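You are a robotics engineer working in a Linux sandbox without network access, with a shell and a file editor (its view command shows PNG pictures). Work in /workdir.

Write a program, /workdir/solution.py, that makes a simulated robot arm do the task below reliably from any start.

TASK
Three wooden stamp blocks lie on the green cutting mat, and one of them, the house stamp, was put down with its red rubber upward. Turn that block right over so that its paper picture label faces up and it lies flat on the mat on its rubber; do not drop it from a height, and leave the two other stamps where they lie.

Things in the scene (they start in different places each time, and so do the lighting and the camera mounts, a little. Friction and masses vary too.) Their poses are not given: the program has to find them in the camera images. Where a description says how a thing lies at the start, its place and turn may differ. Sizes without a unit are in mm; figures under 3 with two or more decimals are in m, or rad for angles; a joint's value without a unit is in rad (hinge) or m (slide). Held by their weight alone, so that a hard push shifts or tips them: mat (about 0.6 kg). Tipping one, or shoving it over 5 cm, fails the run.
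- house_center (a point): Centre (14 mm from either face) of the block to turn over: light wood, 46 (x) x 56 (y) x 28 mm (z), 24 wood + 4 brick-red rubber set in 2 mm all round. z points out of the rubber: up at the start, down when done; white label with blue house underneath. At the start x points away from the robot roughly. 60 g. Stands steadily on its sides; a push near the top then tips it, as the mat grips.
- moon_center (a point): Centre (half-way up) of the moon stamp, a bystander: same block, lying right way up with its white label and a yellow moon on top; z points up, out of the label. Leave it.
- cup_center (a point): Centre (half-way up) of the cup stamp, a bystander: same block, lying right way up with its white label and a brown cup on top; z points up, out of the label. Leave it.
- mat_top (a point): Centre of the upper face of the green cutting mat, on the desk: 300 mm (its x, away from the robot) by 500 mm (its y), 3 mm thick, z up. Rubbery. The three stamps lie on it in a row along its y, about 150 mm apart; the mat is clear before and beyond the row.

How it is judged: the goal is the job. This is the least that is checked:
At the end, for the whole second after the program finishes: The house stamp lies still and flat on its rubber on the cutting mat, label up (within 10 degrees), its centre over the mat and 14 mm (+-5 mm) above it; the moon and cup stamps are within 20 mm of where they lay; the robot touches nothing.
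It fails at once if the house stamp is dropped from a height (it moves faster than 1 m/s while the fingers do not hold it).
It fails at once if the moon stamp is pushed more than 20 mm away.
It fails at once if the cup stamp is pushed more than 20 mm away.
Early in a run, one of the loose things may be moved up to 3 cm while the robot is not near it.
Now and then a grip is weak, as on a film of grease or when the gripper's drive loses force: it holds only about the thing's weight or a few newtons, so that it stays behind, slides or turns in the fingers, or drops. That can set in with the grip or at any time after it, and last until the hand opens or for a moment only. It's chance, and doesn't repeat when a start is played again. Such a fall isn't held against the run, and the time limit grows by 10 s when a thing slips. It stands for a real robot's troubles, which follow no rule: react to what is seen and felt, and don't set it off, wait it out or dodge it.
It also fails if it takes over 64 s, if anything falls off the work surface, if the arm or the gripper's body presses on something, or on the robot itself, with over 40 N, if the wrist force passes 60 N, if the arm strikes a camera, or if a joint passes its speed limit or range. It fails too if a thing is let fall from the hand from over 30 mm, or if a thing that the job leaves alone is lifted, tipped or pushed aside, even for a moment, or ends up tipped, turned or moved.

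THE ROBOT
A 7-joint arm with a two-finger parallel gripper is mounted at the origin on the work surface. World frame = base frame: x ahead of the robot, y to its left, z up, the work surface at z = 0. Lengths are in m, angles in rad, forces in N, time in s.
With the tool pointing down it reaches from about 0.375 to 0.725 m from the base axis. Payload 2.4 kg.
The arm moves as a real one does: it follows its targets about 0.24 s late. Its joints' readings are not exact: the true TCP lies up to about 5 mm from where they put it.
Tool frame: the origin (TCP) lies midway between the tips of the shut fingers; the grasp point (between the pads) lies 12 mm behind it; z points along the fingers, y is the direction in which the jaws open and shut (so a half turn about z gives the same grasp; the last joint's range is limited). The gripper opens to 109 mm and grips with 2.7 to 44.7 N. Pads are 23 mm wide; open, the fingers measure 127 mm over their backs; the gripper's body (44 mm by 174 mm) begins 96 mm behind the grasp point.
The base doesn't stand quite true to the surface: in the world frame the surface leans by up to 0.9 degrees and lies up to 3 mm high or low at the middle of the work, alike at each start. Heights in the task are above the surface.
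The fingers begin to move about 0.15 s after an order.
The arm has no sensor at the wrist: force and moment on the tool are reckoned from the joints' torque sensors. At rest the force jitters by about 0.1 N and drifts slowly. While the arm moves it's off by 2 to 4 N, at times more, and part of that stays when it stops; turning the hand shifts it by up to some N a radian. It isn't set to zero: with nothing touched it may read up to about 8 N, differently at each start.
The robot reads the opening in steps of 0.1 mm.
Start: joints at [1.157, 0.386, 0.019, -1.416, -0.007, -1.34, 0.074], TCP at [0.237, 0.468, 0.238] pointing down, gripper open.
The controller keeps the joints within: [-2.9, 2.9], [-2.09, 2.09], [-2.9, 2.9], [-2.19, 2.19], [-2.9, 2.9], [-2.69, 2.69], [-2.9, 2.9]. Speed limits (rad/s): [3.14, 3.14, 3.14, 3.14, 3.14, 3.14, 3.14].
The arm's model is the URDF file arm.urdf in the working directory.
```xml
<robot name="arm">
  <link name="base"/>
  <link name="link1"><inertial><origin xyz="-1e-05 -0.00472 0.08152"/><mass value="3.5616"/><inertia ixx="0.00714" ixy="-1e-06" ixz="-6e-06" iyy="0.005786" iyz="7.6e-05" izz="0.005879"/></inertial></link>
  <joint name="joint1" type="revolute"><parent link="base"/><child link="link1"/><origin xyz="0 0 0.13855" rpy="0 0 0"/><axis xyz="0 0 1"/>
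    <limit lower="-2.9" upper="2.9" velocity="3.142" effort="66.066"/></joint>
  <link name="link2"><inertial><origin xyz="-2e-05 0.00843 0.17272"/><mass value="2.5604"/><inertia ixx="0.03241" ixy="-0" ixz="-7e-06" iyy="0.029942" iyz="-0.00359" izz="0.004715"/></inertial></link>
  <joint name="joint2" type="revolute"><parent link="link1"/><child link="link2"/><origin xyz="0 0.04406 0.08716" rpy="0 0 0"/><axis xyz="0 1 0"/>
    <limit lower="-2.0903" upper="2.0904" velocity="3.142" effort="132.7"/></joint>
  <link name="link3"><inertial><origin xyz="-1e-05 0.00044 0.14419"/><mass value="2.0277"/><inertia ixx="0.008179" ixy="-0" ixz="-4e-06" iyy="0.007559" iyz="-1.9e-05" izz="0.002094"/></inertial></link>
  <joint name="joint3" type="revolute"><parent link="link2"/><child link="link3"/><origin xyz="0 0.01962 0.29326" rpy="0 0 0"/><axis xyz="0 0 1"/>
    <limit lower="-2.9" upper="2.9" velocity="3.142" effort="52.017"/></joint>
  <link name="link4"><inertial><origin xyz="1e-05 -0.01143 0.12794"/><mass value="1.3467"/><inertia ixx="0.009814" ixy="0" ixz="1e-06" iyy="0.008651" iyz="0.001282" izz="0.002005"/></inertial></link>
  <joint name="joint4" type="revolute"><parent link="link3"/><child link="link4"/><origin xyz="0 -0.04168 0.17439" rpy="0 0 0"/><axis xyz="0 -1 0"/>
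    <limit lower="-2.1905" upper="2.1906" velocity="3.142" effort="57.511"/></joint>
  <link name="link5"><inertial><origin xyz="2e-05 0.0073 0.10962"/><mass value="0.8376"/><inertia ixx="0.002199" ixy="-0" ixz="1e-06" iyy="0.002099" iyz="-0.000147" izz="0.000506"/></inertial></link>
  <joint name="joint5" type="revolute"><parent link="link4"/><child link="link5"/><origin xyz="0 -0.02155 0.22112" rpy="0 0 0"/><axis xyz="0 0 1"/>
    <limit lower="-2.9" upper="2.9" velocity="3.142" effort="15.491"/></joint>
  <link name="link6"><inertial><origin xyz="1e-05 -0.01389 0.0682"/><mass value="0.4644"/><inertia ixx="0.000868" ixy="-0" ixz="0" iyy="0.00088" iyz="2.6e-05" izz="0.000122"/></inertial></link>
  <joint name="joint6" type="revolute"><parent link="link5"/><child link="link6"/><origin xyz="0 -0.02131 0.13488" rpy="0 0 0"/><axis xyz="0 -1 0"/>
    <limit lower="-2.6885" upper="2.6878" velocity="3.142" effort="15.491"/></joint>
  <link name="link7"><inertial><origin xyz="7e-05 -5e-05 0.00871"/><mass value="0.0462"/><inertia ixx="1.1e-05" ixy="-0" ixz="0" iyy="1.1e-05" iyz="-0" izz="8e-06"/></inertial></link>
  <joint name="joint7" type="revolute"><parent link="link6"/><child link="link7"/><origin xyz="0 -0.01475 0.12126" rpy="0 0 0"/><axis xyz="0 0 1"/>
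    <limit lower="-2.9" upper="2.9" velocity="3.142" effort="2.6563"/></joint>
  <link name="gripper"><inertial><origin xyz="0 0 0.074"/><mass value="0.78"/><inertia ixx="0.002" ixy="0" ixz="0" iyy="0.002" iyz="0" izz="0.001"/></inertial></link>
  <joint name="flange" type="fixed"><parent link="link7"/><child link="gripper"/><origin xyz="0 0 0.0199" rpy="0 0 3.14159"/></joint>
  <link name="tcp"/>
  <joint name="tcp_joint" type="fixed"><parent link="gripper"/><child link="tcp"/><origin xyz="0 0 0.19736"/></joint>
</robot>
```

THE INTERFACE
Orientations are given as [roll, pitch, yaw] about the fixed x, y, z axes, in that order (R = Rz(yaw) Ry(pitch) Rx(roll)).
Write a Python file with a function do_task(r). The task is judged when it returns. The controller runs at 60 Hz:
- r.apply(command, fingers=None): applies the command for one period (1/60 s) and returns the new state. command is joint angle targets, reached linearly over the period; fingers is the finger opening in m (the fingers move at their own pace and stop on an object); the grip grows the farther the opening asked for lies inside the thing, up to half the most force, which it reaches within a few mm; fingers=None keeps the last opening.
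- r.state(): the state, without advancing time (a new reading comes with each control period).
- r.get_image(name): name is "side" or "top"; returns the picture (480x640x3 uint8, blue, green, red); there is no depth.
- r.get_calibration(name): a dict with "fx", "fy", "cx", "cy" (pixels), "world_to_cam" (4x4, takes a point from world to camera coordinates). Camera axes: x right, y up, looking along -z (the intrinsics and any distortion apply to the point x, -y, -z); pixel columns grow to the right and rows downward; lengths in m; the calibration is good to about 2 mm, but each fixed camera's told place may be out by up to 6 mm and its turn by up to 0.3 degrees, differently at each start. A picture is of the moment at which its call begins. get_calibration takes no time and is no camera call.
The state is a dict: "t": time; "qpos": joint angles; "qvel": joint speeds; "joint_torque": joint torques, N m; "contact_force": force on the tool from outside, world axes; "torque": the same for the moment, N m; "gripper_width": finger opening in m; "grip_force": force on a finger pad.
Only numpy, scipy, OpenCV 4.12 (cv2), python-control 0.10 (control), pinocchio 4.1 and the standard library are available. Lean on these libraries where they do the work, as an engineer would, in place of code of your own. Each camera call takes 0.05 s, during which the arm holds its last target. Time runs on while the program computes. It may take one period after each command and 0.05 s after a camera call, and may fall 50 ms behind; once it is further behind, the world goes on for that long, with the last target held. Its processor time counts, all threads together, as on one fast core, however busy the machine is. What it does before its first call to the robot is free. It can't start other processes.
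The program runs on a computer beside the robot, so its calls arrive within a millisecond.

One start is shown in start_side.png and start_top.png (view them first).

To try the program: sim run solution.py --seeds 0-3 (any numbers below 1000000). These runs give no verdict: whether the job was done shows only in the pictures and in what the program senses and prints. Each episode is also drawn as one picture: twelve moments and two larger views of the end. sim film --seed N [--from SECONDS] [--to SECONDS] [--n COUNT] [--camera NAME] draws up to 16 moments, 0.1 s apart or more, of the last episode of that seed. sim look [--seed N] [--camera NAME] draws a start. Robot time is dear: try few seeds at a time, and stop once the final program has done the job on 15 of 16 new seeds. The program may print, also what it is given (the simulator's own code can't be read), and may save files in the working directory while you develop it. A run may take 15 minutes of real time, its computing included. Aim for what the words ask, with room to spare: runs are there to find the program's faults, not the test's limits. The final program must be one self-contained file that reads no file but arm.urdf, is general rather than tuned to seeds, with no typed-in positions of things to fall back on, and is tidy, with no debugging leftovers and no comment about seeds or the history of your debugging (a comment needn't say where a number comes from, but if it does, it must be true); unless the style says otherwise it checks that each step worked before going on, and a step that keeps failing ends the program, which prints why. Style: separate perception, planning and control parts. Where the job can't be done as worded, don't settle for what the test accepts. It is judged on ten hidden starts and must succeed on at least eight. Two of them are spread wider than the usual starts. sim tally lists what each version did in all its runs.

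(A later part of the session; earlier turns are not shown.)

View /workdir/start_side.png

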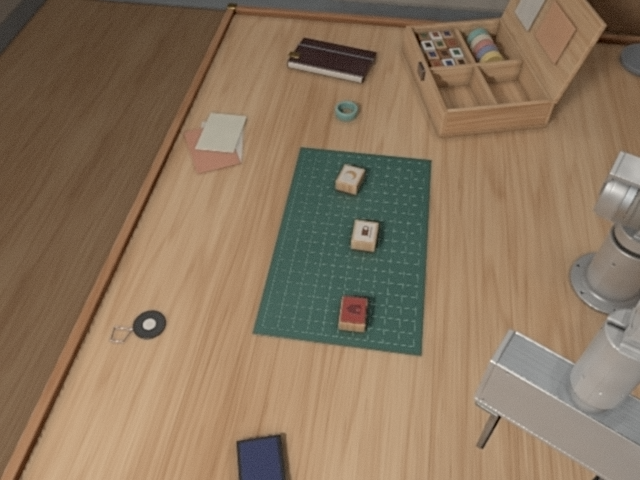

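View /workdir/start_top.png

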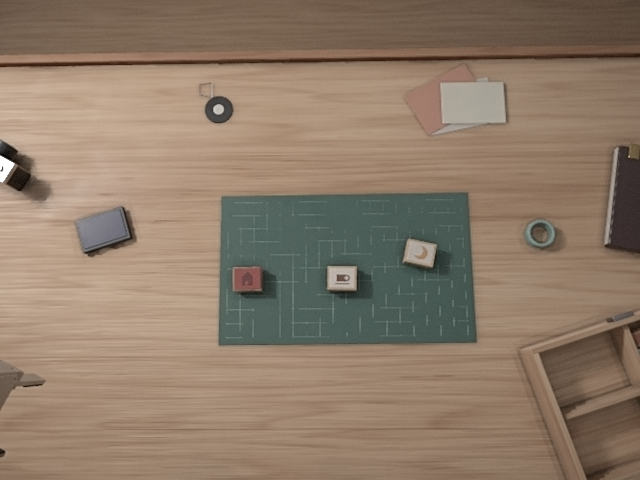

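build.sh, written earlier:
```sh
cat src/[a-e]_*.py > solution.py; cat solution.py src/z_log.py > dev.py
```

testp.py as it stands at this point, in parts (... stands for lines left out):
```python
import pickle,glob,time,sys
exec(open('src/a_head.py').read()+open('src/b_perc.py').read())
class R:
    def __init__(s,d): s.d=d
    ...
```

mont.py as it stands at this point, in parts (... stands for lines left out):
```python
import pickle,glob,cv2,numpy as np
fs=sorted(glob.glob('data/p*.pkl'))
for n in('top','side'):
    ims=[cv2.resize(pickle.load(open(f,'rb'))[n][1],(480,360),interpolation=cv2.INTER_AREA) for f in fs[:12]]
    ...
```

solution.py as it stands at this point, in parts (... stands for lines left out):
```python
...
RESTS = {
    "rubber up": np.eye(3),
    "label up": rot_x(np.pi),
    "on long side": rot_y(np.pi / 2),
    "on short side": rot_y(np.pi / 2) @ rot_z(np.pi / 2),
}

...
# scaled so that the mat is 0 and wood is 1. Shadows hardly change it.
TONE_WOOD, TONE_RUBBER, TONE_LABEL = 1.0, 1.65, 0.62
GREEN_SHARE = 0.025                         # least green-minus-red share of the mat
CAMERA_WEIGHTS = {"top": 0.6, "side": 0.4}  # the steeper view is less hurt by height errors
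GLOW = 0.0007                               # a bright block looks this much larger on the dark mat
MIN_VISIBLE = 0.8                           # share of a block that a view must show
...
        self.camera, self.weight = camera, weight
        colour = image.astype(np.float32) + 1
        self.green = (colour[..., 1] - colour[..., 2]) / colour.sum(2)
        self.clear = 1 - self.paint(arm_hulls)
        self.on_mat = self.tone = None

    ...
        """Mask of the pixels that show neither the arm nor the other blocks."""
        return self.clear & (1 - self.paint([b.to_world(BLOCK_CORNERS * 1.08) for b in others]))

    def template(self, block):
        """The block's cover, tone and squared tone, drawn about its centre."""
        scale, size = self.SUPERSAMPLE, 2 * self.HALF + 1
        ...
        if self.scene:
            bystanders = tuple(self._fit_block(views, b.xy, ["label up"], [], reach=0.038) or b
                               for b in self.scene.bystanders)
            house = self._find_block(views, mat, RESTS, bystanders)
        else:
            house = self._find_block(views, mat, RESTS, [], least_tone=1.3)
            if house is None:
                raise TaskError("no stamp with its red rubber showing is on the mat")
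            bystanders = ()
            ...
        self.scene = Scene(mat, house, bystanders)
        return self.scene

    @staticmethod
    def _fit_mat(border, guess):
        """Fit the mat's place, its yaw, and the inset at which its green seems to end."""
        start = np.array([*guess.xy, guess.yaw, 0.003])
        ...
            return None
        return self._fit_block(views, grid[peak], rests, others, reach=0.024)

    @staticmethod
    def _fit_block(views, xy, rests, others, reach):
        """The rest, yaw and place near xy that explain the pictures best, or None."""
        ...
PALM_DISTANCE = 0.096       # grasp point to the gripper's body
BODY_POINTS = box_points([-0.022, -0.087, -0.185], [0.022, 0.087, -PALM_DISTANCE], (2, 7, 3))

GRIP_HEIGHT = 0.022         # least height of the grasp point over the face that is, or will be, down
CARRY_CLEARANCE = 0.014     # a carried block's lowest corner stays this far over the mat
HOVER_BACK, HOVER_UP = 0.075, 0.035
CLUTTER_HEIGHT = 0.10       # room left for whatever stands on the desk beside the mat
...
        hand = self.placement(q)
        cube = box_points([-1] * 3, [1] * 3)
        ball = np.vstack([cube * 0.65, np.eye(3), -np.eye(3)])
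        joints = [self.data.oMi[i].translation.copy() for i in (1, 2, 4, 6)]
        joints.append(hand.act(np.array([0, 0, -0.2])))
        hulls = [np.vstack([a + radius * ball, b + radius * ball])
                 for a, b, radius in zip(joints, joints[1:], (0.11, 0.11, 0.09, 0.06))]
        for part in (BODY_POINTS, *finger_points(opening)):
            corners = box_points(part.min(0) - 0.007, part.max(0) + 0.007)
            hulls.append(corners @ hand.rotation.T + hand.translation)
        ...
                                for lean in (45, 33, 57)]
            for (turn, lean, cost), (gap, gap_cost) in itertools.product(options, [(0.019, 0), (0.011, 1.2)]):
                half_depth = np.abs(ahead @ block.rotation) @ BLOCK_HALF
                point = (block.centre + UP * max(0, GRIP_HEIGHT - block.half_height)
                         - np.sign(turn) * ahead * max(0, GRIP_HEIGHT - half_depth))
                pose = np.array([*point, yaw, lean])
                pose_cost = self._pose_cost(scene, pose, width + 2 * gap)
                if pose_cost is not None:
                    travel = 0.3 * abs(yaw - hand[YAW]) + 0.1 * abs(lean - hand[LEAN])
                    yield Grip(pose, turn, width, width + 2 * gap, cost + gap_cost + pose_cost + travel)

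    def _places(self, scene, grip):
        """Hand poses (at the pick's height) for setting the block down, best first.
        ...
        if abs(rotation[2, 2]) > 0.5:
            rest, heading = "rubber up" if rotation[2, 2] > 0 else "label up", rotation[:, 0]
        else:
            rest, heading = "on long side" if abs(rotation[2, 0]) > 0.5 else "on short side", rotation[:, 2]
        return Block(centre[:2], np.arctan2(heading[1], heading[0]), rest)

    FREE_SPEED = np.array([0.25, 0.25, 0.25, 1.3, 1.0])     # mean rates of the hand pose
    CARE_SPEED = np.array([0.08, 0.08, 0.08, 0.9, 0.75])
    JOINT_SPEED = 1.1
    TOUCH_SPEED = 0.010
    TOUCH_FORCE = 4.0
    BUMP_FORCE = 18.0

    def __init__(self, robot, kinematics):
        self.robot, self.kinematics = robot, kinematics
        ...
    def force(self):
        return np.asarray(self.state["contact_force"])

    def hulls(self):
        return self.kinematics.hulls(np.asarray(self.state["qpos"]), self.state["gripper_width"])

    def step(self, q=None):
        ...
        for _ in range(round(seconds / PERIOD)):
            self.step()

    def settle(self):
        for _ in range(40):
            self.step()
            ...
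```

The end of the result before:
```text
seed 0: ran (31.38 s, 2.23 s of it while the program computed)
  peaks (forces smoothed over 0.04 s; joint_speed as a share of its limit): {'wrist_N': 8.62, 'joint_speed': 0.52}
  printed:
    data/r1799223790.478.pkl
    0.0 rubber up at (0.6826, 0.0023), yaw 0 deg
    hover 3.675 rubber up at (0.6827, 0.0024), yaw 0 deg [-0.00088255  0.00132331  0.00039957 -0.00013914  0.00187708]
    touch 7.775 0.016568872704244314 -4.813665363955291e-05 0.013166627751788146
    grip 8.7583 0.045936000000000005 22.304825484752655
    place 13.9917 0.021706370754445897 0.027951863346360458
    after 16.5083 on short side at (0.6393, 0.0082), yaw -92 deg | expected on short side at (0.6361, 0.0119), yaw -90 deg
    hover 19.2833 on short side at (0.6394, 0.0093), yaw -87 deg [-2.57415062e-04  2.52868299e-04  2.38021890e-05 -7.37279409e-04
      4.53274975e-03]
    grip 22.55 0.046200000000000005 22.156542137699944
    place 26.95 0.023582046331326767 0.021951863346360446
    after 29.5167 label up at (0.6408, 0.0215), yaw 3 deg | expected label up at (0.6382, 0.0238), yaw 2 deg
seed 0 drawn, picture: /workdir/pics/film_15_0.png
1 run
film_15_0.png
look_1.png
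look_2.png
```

View /workdir/pics/film_15_0.png

```bash
cd /workdir; cat > plot.py <<'E'
import pickle,sys,glob,matplotlib; matplotlib.use('Agg'); import matplotlib.pyplot as plt
exec(open('solution.py').read())
f=sys.argv[1] if len(sys.argv)>1 else sorted(glob.glob('data/r*.pkl'))[-1]
d=pickle.load(open(f,'rb')); K=Kinematics(); L=d['log']
t=np.array([l[2]['t'] for l in L]); C=np.array([K.hand_pose(l[0]) for l in L]); M=np.array([K.hand_pose(np.array(l[2]['qpos'])) for l in L])
fig,a=plt.subplots(5,1,figsize=(18,13),sharex=True)
a[0].plot(t,C[:,2],t,M[:,2]); a[0].set_ylim(0.01,.07); a[1].plot(t,(M-C)[:,:3]*1e3); a[1].set_ylim(-8,8)
a[2].plot(t,[l[2]['contact_force'] for l in L]); a[3].plot(t,[l[2]['gripper_width']*1e3 for l in L],t,[l[2]['grip_force'] for l in L]); a[4].plot(t,[np.abs(l[2]['qvel']).max() for l in L]); a[4].set_ylim(0,.2)
for x in a:x.grid()
if len(sys.argv)>2: a[0].set_xlim(float(sys.argv[2]),float(sys.argv[3]))
plt.tight_layout(); plt.savefig('c.png')
E
python3 plot.py
cat > ims.py <<'E'
import pickle,sys,glob
exec(open('solution.py').read())
f=sys.argv[1] if len(sys.argv)>1 else sorted(glob.glob('data/r*.pkl'))[-1]
d=pickle.load(open(f,'rb')); K=Kinematics(); out={'top':[],'side':[]}
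for n,st,im in d['im'][2:]:
    cam=Camera(d['cal'][n]); q=np.array(st['qpos']); k=2
    im=cv2.resize(im,None,fx=k,fy=k,interpolation=cv2.INTER_CUBIC)
    for h in K.hulls(q,st['gripper_width']): cv2.polylines(im,[cv2.convexHull((cam.project(h)*k).astype(np.int32))],True,(255,255,0),1)
    p=K.hand_pose(q)[:3]; p[2]=.06
    out[n].append(cv2.getRectSubPix(im,(600,480),tuple(cam.project(p)*k)))
o=[np.vstack(x) for x in zip(out['top'],out['side'])]
while len(o)%3: o.append(o[0]*0)
cv2.imwrite('c2.png',np.vstack([np.hstack(o[i:i+3]) for i in range(0,len(o),3)]))
E
python3 ims.py
```

View /workdir/c.png

View /workdir/c2.png

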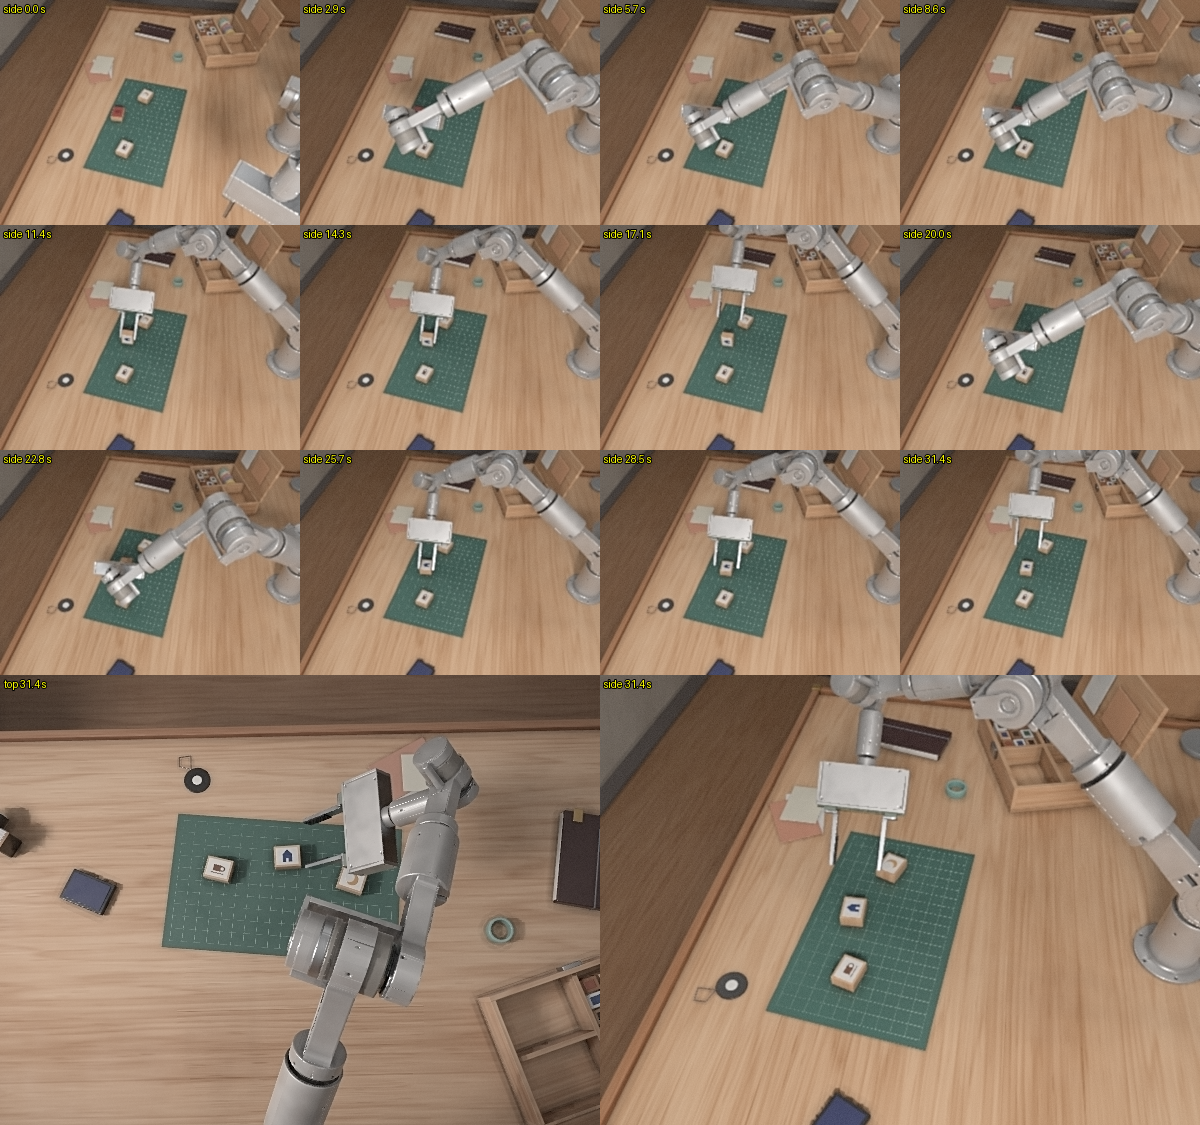

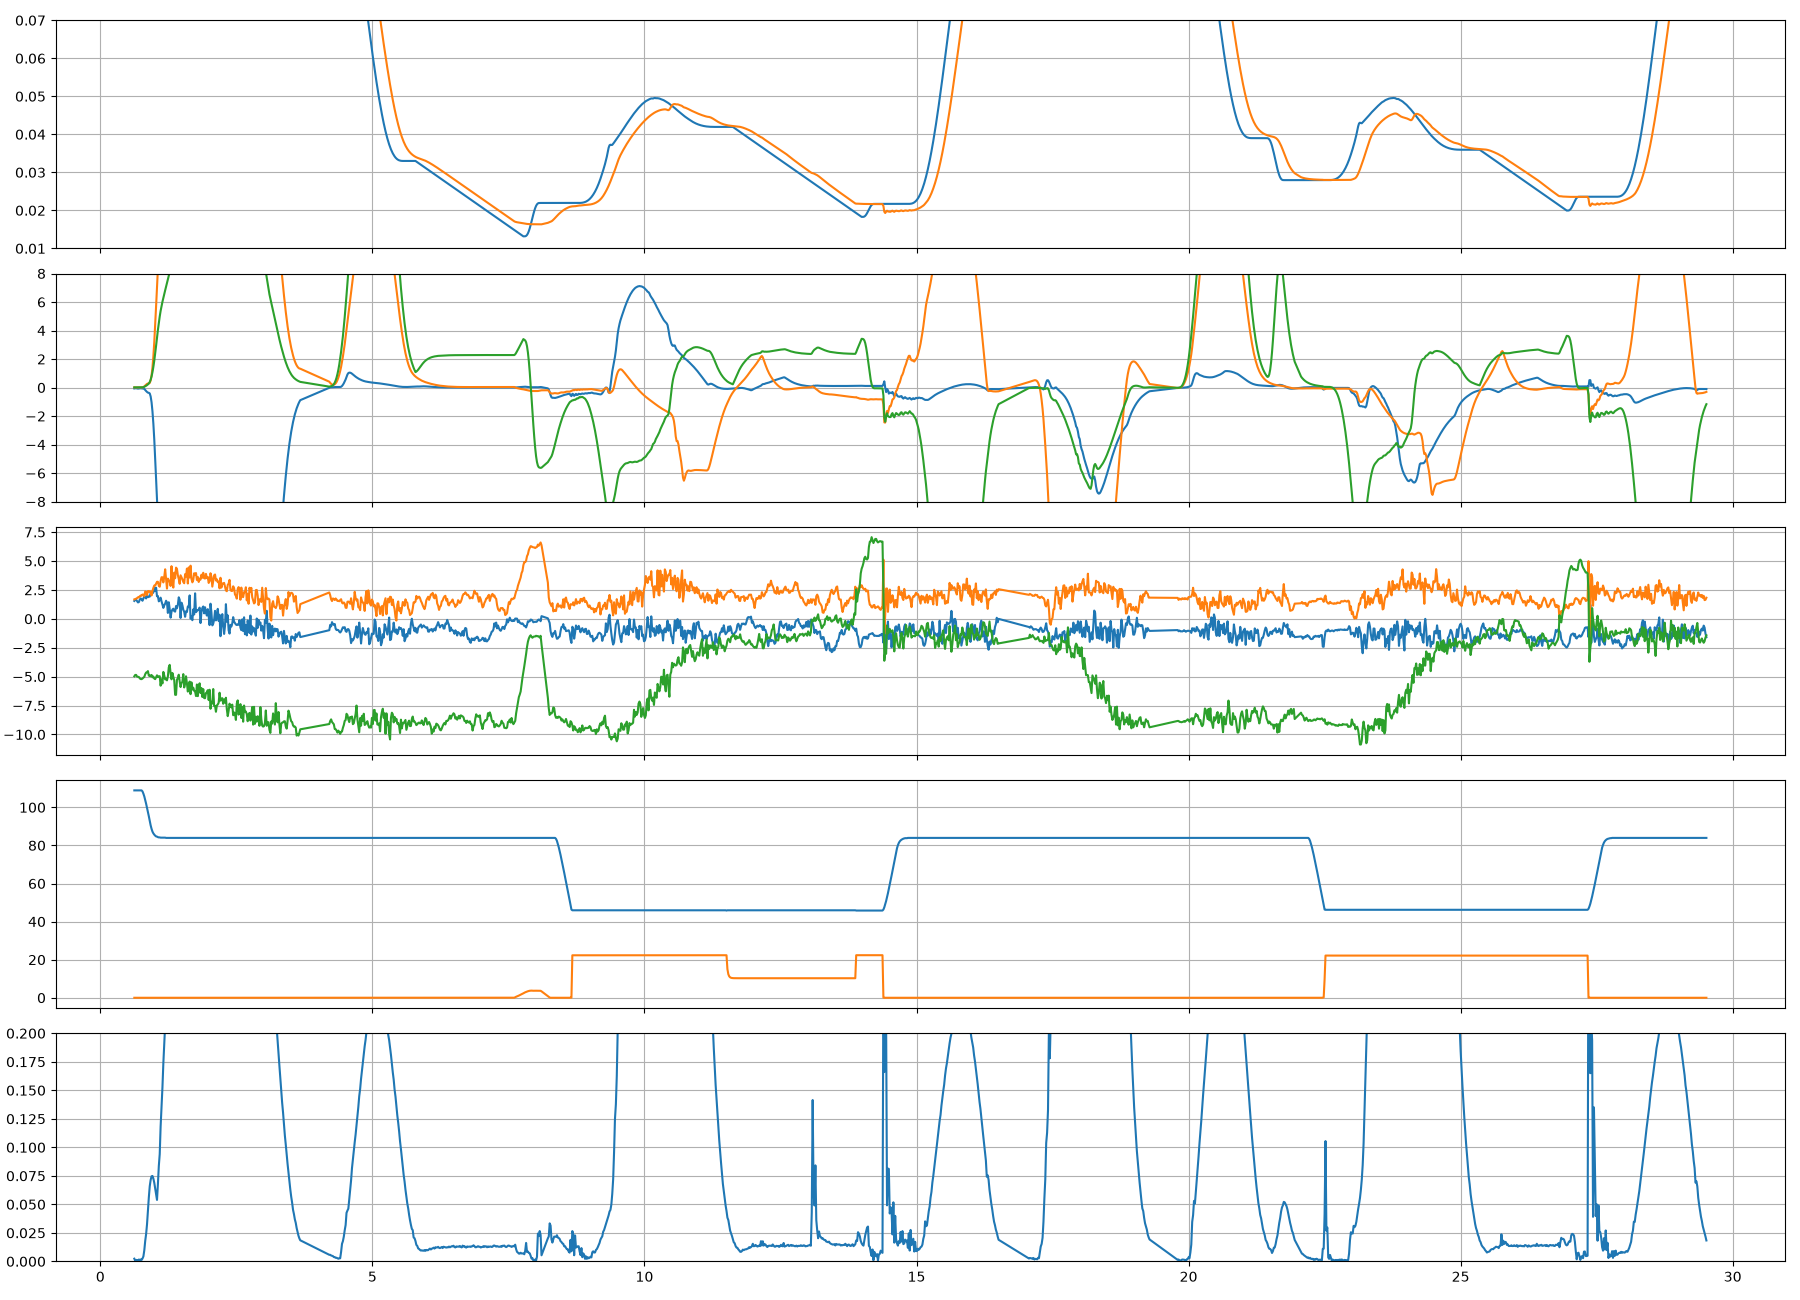

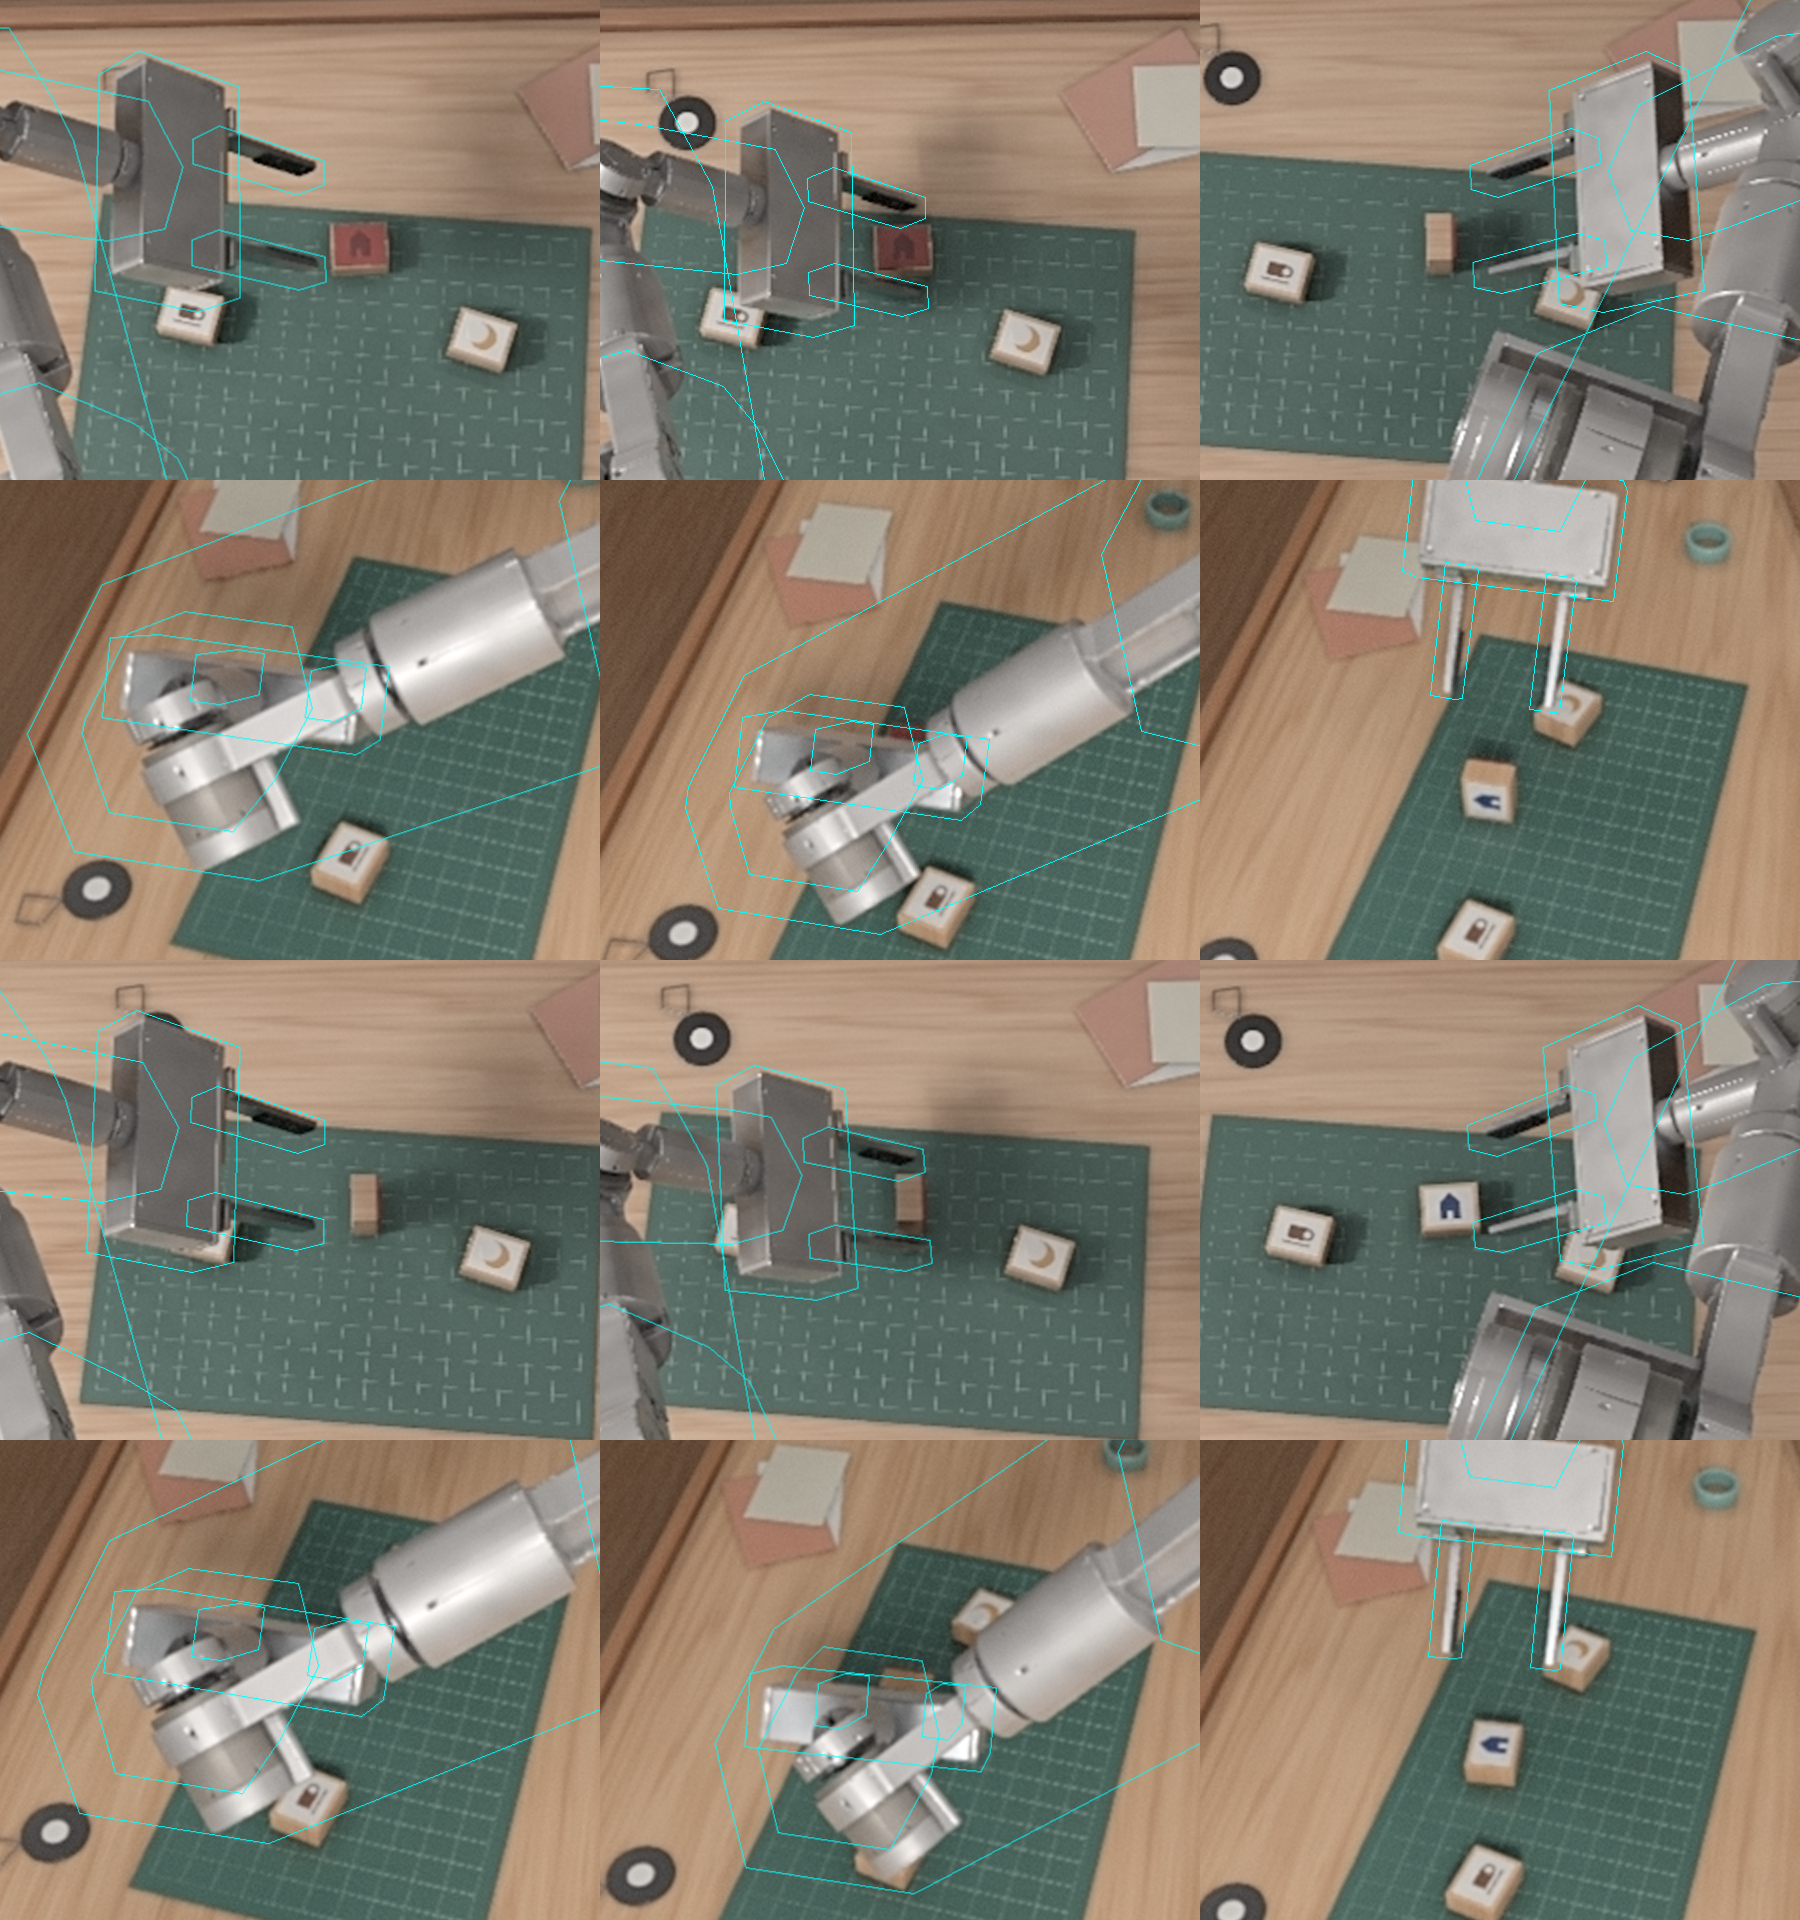

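```bash
cd /workdir; python3 - <<'E'
import re
s=open('src/c_plan.py').read()
s=s.replace('''GRIP_HEIGHT = 0.022         # least height of the grasp point over the face that is, or will be, down
''','''GRIP_HEIGHT = 0.022         # least height of the grasp point over the mat at a pick
PLACE_HEIGHT = 0.030        # its height over the face that will be down, if the block is deep enough
''')
s=s.replace('''                point = (block.centre + UP * max(0, GRIP_HEIGHT - block.half_height)
                         - np.sign(turn) * ahead * max(0, GRIP_HEIGHT - half_depth))
''','''                set_back = min(PLACE_HEIGHT - half_depth, half_depth - 0.005)
                point = (block.centre + UP * max(0, GRIP_HEIGHT - block.half_height)
                         - np.sign(turn) * set_back * ahead)
''')
s=s.replace('''                    yield Grip(pose, turn, width, width + 2 * gap, cost + gap_cost + pose_cost + travel)
''','''                    hides_neighbour = any(0 < np.sign(lean) * ahead[:2] @ (b.xy - block.xy)
                                          and np.linalg.norm(b.xy - block.xy) < 0.12 for b in scene.bystanders)
                    yield Grip(pose, turn, width, width + 2 * gap,
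                               cost + gap_cost + pose_cost + travel + 0.6 * hides_neighbour)
''')
old=s[s.index("        joints = [self.data.oMi[i]"):s.index("        for part in (BODY_POINTS")]
s=s.replace(old,'''        frames = self.data.oMi
        shoulder, elbow, wrist = frames[2].translation, frames[4].translation, frames[6].translation
        elbow_drive = frames[4].act(np.array([0, 0.045, 0]))
        flange = hand.act(np.array([0, 0, -0.2]))
        hulls = [np.vstack([a + radius * ball, b + radius * ball]) for a, b, radius in (
            (frames[1].translation, shoulder, 0.11), (shoulder, elbow_drive, 0.105),
            (elbow, wrist, 0.075), (wrist, flange, 0.05))]
''')
s=s.replace('''    @staticmethod
    def _clearance(''','''    @staticmethod
    def viewpoint(scene, near, hand):
        """A hand pose off to the side of a point, leaning away from the side camera."""
        facing = np.arctan2(near[1], near[0]) + np.pi / 2
        yaw = hand[YAW] + wrap(facing - hand[YAW], np.pi)
        sideways = rot_z(yaw)[:2, 0]
        way = np.sign(sideways @ (scene.mat.xy - near)) or 1.0
        xy = near * np.clip(np.linalg.norm(near), 0.45, 0.62) / np.linalg.norm(near) + way * 0.13 * sideways
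        return np.array([*xy, 0.14, yaw, way * np.pi / 4])

    @staticmethod
    def _clearance(''').replace("off to the side of a point, leaning away from the side camera.","well to the side of a point, from which the hand does not hide it.")
open('src/c_plan.py','w').write(s)

s=open('src/b_perc.py').read()
s=s.replace('''        self.clear = 1 - self''','''        self.blue = (colour[..., 0] - colour[..., 2]) / colour.sum(2)
        self.clear = 1 - self''')
s=s.replace('''    def template(self''','''    def shows_blue_picture(self, block):
        """Whether the middle of the block's label has blue on it, as only the house stamp's does."""
        middle = self.paint([block.to_world(LABEL_CORNERS * [0.6, 0.6, 1])]) & self.clear
        return np.count_nonzero(self.blue[middle > 0] > BLUE_SHARE) > 15

    def template(self''')
s=s.replace('''CAMERA_WEIGHTS =''','''BLUE_SHARE = 0.05                           # least blue-minus-red share of the house picture
CAMERA_WEIGHTS =''',1)
s=s.replace('''            house = self._find_block(views, mat, RESTS, bystanders)
''','''            house = self._find_block(views, mat, RESTS, bystanders)
            if house and house.rest == "label up" and not any(v.shows_blue_picture(house) for v in views):
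                house = None
''')
s=s.replace('''    @staticmethod
    def _fit_mat''','''    def shift(self, offset):
        """Move the cameras, and all that they have seen, by a horizontal offset."""
        for camera in self.cameras.values():
            camera.position[:2] += offset
        mat, house, *bystanders = (replace(thing, xy=thing.xy + offset) for thing in
                                   (self.scene.mat, self.scene.house, *self.scene.bystanders))
        self.scene = Scene(mat, house, tuple(bystanders))
        return self.scene

    @staticmethod
    def _fit_mat''')
open('src/b_perc.py','w').write(s)

s=open('src/d_ctrl.py').read()
s=s.replace('''    TOUCH_SPEED = 0.010
    TOUCH_FORCE = 4.0
    BUMP_FORCE = 18.0
''','''    TOUCH_SPEED = 0.013
    TOUCH_FORCE = 3.5       # rise of the upward force that marks a contact
    PAD_TOUCH_FORCE = 1.0   # force on the pad of an open finger that marks a contact
    BUMP_FORCE = 18.0       # change of force that stops a move
''')
s=s.replace('''    def hulls(self):''','''    @property
    def width(self):
        return self.state["gripper_width"]

    def pad_touches(self):
        return self.state["grip_force"] > self.PAD_TOUCH_FORCE

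    def hulls(self):''').replace('''np.asarray(self.state["qpos"]), self.state["gripper_width"])''','''np.asarray(self.state["qpos"]), self.width)''')
s=s[:s.index("    def move(")]+'''    def halt(self):
        """Hold the place where the arm is, rather than the one it was heading for."""
        self.step(np.array(self.state["qpos"], float))

    def move(self, poses, speed, stop=None):
        """Pass through hand poses with a minimum-jerk profile and come to rest.

        With a `stop` test, the move halts and returns False as soon as the test
        holds or the hand bumps into something.
        """
        poses = np.vstack([line(a, b)[1:] for a, b in zip([self.pose, *poses], poses)])
        joints = self.kinematics.follow(poses, self.target)
        if joints is None:
            raise TaskError("the path is out of the arm's reach")
        poses, joints = np.vstack([self.pose, poses]), np.vstack([self.target, joints])
        times = np.maximum(np.linalg.norm(np.diff(poses, axis=0) / speed, axis=1),
                           np.abs(np.diff(joints, axis=0)).max(1) / self.JOINT_SPEED)
        knots = np.append(0, np.cumsum(times + 1e-6))
        path = PchipInterpolator(knots / knots[-1], joints)
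        phase = np.linspace(0, 1, int((knots[-1] + 0.2) / PERIOD))
        targets = path(phase ** 3 * (10 - 15 * phase + 6 * phase ** 2))
        force_before = self.force
        for q in [*targets, *[joints[-1]] * round(self.LAG / PERIOD)]:
            self.step(q)
            if stop and (stop() or np.linalg.norm(self.force - force_before) > self.BUMP_FORCE):
                self.halt()
                return False
        return True

    def lower_to_contact(self, lowest, stop):
        """Lower the hand until it meets resistance or `stop` holds, and halt there.

        Returns False if it reaches the height `lowest` first. The force reading
        drifts, so it is compared with that of a moment before.
        """
        pose, forces = self.pose, [self.force[2]] * 30
        while pose[2] > lowest:
            pose = raised(pose, -self.TOUCH_SPEED * PERIOD)
            self.step(self.kinematics.solve(pose, self.target))
            forces.append(self.force[2])
            if stop() or min(forces[-4:]) - np.median(forces[-40:-15]) > self.TOUCH_FORCE:
                self.halt()
                return True
        return False

    def set_fingers(self, opening):
        """Order an opening and wait until the fingers have stopped."""
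        self.opening = opening
        self.wait(0.25)
        for _ in range(40):
            before = self.width
            self.wait(0.05)
            if abs(self.width - before) < 0.00025:
                break


'''
old=s[s.index("    def settle"):s.index("    def halt")]
s=s.replace(old,'')
s=s.replace("    JOINT_SPEED = 1.1\n","    JOINT_SPEED = 1.1\n    LAG = 0.3               # time left for the arm to catch up with its target\n")
open('src/d_ctrl.py','w').write(s)
E
cat > src/e_task.py <<'E'
# =============================================================================
# The task
# =============================================================================

class StepFailed(Exception):
    """One pick and place went wrong; it can be tried again after a fresh look."""


class StampTurner:
    """Looks, plans one move and makes it, until the house stamp lies label up."""

    MAX_MOVES = 7
    SQUEEZE = 0.010             # how far inside the block the fingers are ordered
    LEAST_GRIP_FORCE = 5.0

    def __init__(self, robot):
        kinematics = Kinematics()
        self.planner = Planner(kinematics)
        self.perception = Perception(robot)
        self.arm = Arm(robot, kinematics)
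        self.start_pose = self.arm.pose
        self.scene = None
        self.mat_offset = 0.0   # the mat's height as the arm feels it, less its nominal height

    def run(self):
        self.look()
        for _ in range(self.MAX_MOVES):
            move = self.hover_for_pick()
            try:
                self.pick(move.grip)
                as_planned = self.carry_and_place(move)
            except StepFailed as failure:
                self.report(f"move given up: {failure}")
                as_planned = False
            self.let_go(move.grip)
            self.find_house()
            self.report(f"house stamp {self.scene.house}")
            if self.planner.is_done(self.scene):
                return
            if as_planned:
                self.align_cameras(move.result)
        raise TaskError(f"the house stamp is still {self.scene.house.rest} after {self.MAX_MOVES} moves")

    def report(self, message):
        print(f"[{self.arm.time:5.1f} s] {message}")

    def look(self):
        """Update the scene; False, with the house stamp's old pose kept, if that is not seen."""
        scene = self.perception.look(self.arm.hulls())
        self.scene = scene if scene.house else replace(scene, house=self.scene.house)
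        return scene.house is not None

    def travel(self, pose):
        self.arm.move(self.planner.transit(self.scene, self.arm.pose, pose, self.arm.opening), Arm.FREE_SPEED)

    def find_house(self):
        """Look for the house stamp, taking the hand farther out of the way if need be."""
        if self.look():
            return
        for pose in (self.planner.viewpoint(self.scene, self.arm.pose[:2], self.arm.pose), self.start_pose):
            self.travel(pose)
            if self.look():
                return
        raise TaskError("cannot see the house stamp resting on the mat")

    def align_cameras(self, expected):
        """A block just set down lies where the hand put it: correct the cameras towards that."""
        seen = self.scene.house
        offset = expected.xy - seen.xy
        if seen.rest == expected.rest and abs(wrap(seen.yaw - expected.yaw)) < 0.2 and np.linalg.norm(offset) < 0.014:
            self.scene = self.perception.shift(0.7 * offset)

    def hover_for_pick(self):
        """Go to the next pick, look again from there, and return the up-to-date move."""
        move = self.planner.plan(self.scene, self.arm.pose)
        for _ in range(3):
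            self.arm.opening = move.grip.opening
            self.travel(hover_pose(move.grip.pose))
            if not self.look():
                self.find_house()
                move = self.planner.plan(self.scene, self.arm.pose)
                break
            move = self.planner.plan(self.scene, self.arm.pose)
            change = hover_pose(move.grip.pose) - self.arm.pose
            if np.all(np.abs(change) < [0.008, 0.008, 0.012, 0.2, 0.25]):
                return move
        self.travel(hover_pose(move.grip.pose))
        return move

    def pick(self, grip):
        """Put the fingers around the block and close them.

        The tips come close to the mat beside a flat block, so they first feel for it.
        """
        arm = self.arm
        arm.opening = grip.opening
        tip_height = grip.pose[2] - tip_depth(grip.pose) - MAT_TOP
        feel_mat = tip_height < 0.0105
        if not arm.move([raised(grip.pose, self.mat_offset + 0.006 * feel_mat)], Arm.CARE_SPEED, arm.pad_touches):
            raise StepFailed("the fingers met something on the way in")
        if feel_mat:
            if not arm.lower_to_contact(grip.pose[2] - tip_height - 0.018, arm.pad_touches):
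                raise StepFailed("the finger tips did not find the mat")
            self.mat_offset = arm.pose[2] - tip_depth(grip.pose) - MAT_TOP
            arm.move([raised(grip.pose, self.mat_offset)], Arm.CARE_SPEED)
        arm.set_fingers(grip.width - self.SQUEEZE)
        if abs(arm.width - grip.width) > 0.003:
            raise StepFailed(f"the fingers closed to {1000 * arm.width:.0f} mm, not on the block's sides")
        if arm.state["grip_force"] < self.LEAST_GRIP_FORCE:
            raise StepFailed("the grip is too weak")

    def carry_and_place(self, move):
        """Turn the block low over the mat and set it down; True if it landed as planned."""
        arm = self.arm
        held_width = arm.width

        def lost():
            return abs(arm.width - held_width) > 0.0025

        carried = arm.move([raised(pose, self.mat_offset) for pose in move.carry], Arm.CARE_SPEED, lost)
        if not lost():
            tips_on_mat = MAT_TOP + self.mat_offset + tip_depth(arm.pose)
            if not arm.lower_to_contact(tips_on_mat - 0.015, lost):
                raise TaskError("the mat cannot be felt under the block")
        if lost():
            raise StepFailed("the block slipped out of the fingers")
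        if not carried:
            raise StepFailed("the block met something while it was carried")
        height_error = arm.pose[2] - self.mat_offset - move.place[2]
        self.report(f"set down {1000 * height_error:+.0f} mm from the planned height")
        arm.move([raised(arm.pose, 0.001)], Arm.CARE_SPEED)     # take the load off before opening
        return abs(height_error) < 0.012

    def let_go(self, grip):
        self.arm.set_fingers(max(grip.opening, self.arm.width))
        self.arm.move([hover_pose(self.arm.pose)], 1.3 * Arm.CARE_SPEED)


def do_task(r):
    try:
        StampTurner(r).run()
        print("done: the house stamp lies on the mat, label up")
    except TaskError as error:
        print(f"stopped: {error}")
E
cat >> src/z_log.py <<'E'

_look=Perception.look
def _l(self,h):
    s=_look(self,h); print(f"   look {self.robot.state()['t']:.1f}", s.house, '|', *[f"{(b.xy*1e3).round().astype(int)}{np.degrees(b.yaw):.0f}" for b in s.bystanders], (s.mat.xy*1e3).round()); return s
Perception.look=_l
_sh=Perception.shift
def _s(self,o): print('   shift',(o/.7*1e3).round(1)); return _sh(self,o)
Perception.shift=_s
_pk=StampTurner.pick
def _p(self,g):
    _pk(self,g); print(f'   picked {self.arm.time:.1f}',g.pose.round(3),g.opening,f'dz {self.mat_offset*1e3:.1f}')
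StampTurner.pick=_p
E
sh build.sh
cat > mc.py <<'E'
import pickle,glob,time,collections
exec(open('solution.py').read())
np.set_printoptions(precision=3,suppress=True)
d=pickle.load(open(sorted(glob.glob('data/p*.pkl'))[0],'rb')); cams={n:Camera(d[n][0]) for n in d}
cv2.imwrite('c2.png',cv2.resize(d['side'][1][:180,380:],None,fx=4,fy=4))
K=Kinematics(); PL=Planner(K); q0=np.array([1.157, 0.386, 0.019, -1.416, -0.007, -1.34, 0.074]); h0=K.hand_pose(q0)
rng=np.random.default_rng(0); U=rng.uniform
V={n:View(c,1,d[n][1],[]) for n,c in cams.items()}
def vis(pose,op,b):
    q=K.solve(pose); H=K.hulls(q,op); o=[]
    for v in V.values():
        m=v.paint([b.to_world(BLOCK_CORNERS)]); o.append(1-(m&v.paint(H)).sum()/m.sum())
    return max(o)>0.8
for mode in('start','slip'):
  C=collections.Counter(); T=[]; ymin=[]
  for it in range(250):
    mat=Mat(np.array([U(.42,.67),U(-.12,.12)]),U(-.25,.25))
    while 1:
        ys=rng.permutation([-.15,0,.15]); bs=[Block(mat.to_world(np.array([U(-.05,.05),y+U(-.03,.03)])),U(-.4,.4),'label up') for y in ys[1:]]
        h=Block(mat.to_world(np.array([U(-.115,.115),ys[0]+U(-.07,.07)])),U(-.8,.8) if mode=='start' else U(-3.14,3.14),'rubber up' if mode=='start' else rng.choice(['rubber up','on long side','on short side']))
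        if min(b.distance(h.to_world(Planner.BLOCK_POINTS)).min() for b in bs)>(.012 if mode=='start' else .004) and .38<np.linalg.norm(h.xy)<.76: break
    sc=Scene(mat,h,tuple(bs)); hand=h0; n=0
    try:
        while not PL.is_done(sc) and n<6:
            t=time.process_time(); m=PL.plan(sc,hand); T.append(time.process_time()-t); hv=hover_pose(m.grip.pose)
            tr=PL.transit(sc,hand,hv,m.grip.opening)
            if K.follow(tr,K.solve(hand)) is None: C['transit fail']+=1; print('transit',hand,hv)
            C['hidden pre',n]+=not vis(hv,m.grip.opening,sc.house)
            for p in(m.grip.pose,m.place): ymin.append(hand_to_world(p,np.array([0,0,-.33])))
            sc=replace(sc,house=m.result); hand=hover_pose(m.place); n+=1
            C['hidden post']+=not vis(hand,m.grip.opening,sc.house)
            vp=PL.viewpoint(sc,hand[:2],hand)
            if K.follow(PL.transit(sc,hand,vp,.084),K.solve(hand)) is None or K.follow(PL.transit(sc,vp,h0,.084),K.solve(vp)) is None: C['vp fail']+=1
            else: C['hidden vp']+=not vis(vp,.084,sc.house)
        C['moves',n]+=1
    except TaskError as e: C['fail']+=1; print('fail',n,sc.house,min(b.distance(h.to_world(Planner.BLOCK_POINTS)).min() for b in bs))
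  ymin=np.array(ymin); print(mode,dict(C),np.percentile(T,[50,95,100]),'\n',ymin[np.argsort(ymin[:,1])[:6]])
E
python3 mc.py
```

View /workdir/c2.png

```text
transit [ 0.237  0.468  0.25   4.244 -0.   ] [ 0.412 -0.2    0.123  3.544  0.576]
transit [ 0.237  0.468  0.25   4.244 -0.   ] [ 0.513 -0.134  0.113  3.673  0.785]
transit [ 0.237  0.468  0.25   4.244 -0.   ] [ 0.437 -0.091  0.113  3.973  0.785]
transit [ 0.237  0.468  0.25   4.244 -0.   ] [ 0.418 -0.145  0.113  4.369  0.785]
transit [ 0.237  0.468  0.25   4.244 -0.   ] [ 0.518 -0.141  0.113  3.622  0.785]
transit [ 0.237  0.468  0.25   4.244 -0.   ] [ 0.433 -0.116  0.113  4.349  0.785]
transit [ 0.237  0.468  0.25   4.244 -0.   ] [ 0.512 -0.264  0.113  3.653  0.785]
transit [ 0.237  0.468  0.25   4.244 -0.   ] [ 0.491 -0.198  0.113  4.055  0.785]
transit [ 0.237  0.468  0.25   4.244 -0.   ] [0.54  0.231 0.113 3.813 0.785]
transit [ 0.237  0.468  0.25   4.244 -0.   ] [ 0.533 -0.02   0.113  3.661  0.785]
transit [ 0.237  0.468  0.25   4.244 -0.   ] [ 0.449 -0.183  0.113  4.458  0.785]
transit [ 0.237  0.468  0.25   4.244 -0.   ] [0.521 0.11  0.113 3.913 0.785]
transit [ 0.237  0.468  0.25   4.244 -0.   ] [0.432 0.014 0.113 4.487 0.785]
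transit [ 0.237  0.468  0.25   4.244 -0.   ] [ 0.497 -0.12   0.113  3.632  0.785]
transit [ 0.237  0.468  0.25   4.244 -0.   ] [ 0.509 -0.172  0.113  3.901  0.785]
start {('hidden pre', 0): 0, 'hidden post': 0, 'hidden vp': 0, ('hidden pre', 1): 0, ('moves', 2): 250, 'transit fail': 15} [0.016 0.035 0.039] 
 [[ 0.444 -0.516  0.258]
 [ 0.494 -0.491  0.258]
 [ 0.487 -0.483  0.264]
 [ 0.36  -0.473  0.266]
 [ 0.45  -0.471  0.258]
 [ 0.31  -0.469  0.264]]
transit [ 0.237  0.468  0.25   4.244 -0.   ] [ 0.519 -0.129  0.119  3.584  0.785]
transit [ 0.237  0.468  0.25   4.244 -0.   ] [ 0.36  -0.206  0.114  4.576  0.785]
transit [ 0.237  0.468  0.25   4.244 -0.   ] [ 0.445 -0.252  0.114  3.777  0.785]
transit [ 0.237  0.468  0.25   4.244 -0.   ] [ 0.486 -0.086  0.119  3.869  0.785]
transit [ 0.237  0.468  0.25   4.244 -0.   ] [ 0.47  -0.294  0.114  3.258  0.785]
transit [ 0.237  0.468  0.25   4.244 -0.   ] [ 0.528 -0.134  0.113  3.591  0.785]
transit [ 0.237  0.468  0.25   4.244 -0.   ] [ 0.372 -0.129  0.114  4.206  0.785]
transit [ 0.237  0.468  0.25   4.244 -0.   ] [ 0.515 -0.221  0.119  3.376  0.785]
transit [ 0.237  0.468  0.25   4.244 -0.   ] [ 0.433 -0.258  0.114  3.863  0.785]
transit [ 0.237  0.468  0.25   4.244 -0.   ] [ 0.429 -0.253  0.119  3.613  0.785]
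fail 0 on short side at (0.6121, -0.1634), yaw 0 deg 0.012827158732926686
transit [ 0.237  0.468  0.25   4.244 -0.   ] [ 0.55  -0.142  0.114  3.376  0.785]
transit [ 0.237  0.468  0.25   4.244 -0.   ] [ 0.521 -0.003  0.113  3.78   0.785]
slip {('hidden pre', 0): 18, 'hidden post': 0, 'hidden vp': 0, ('hidden pre', 1): 0, ('moves', 2): 138, 'transit fail': 12, ('moves', 1): 111, 'vp fail': 1, 'fail': 1} [0.012 0.034 0.041] 
 [[ 0.468 -0.521  0.259]
 [ 0.485 -0.475  0.259]
 [ 0.477 -0.47   0.259]
 [ 0.531 -0.47   0.259]
 [ 0.509 -0.455  0.259]
 [ 0.447 -0.454  0.264]]
```

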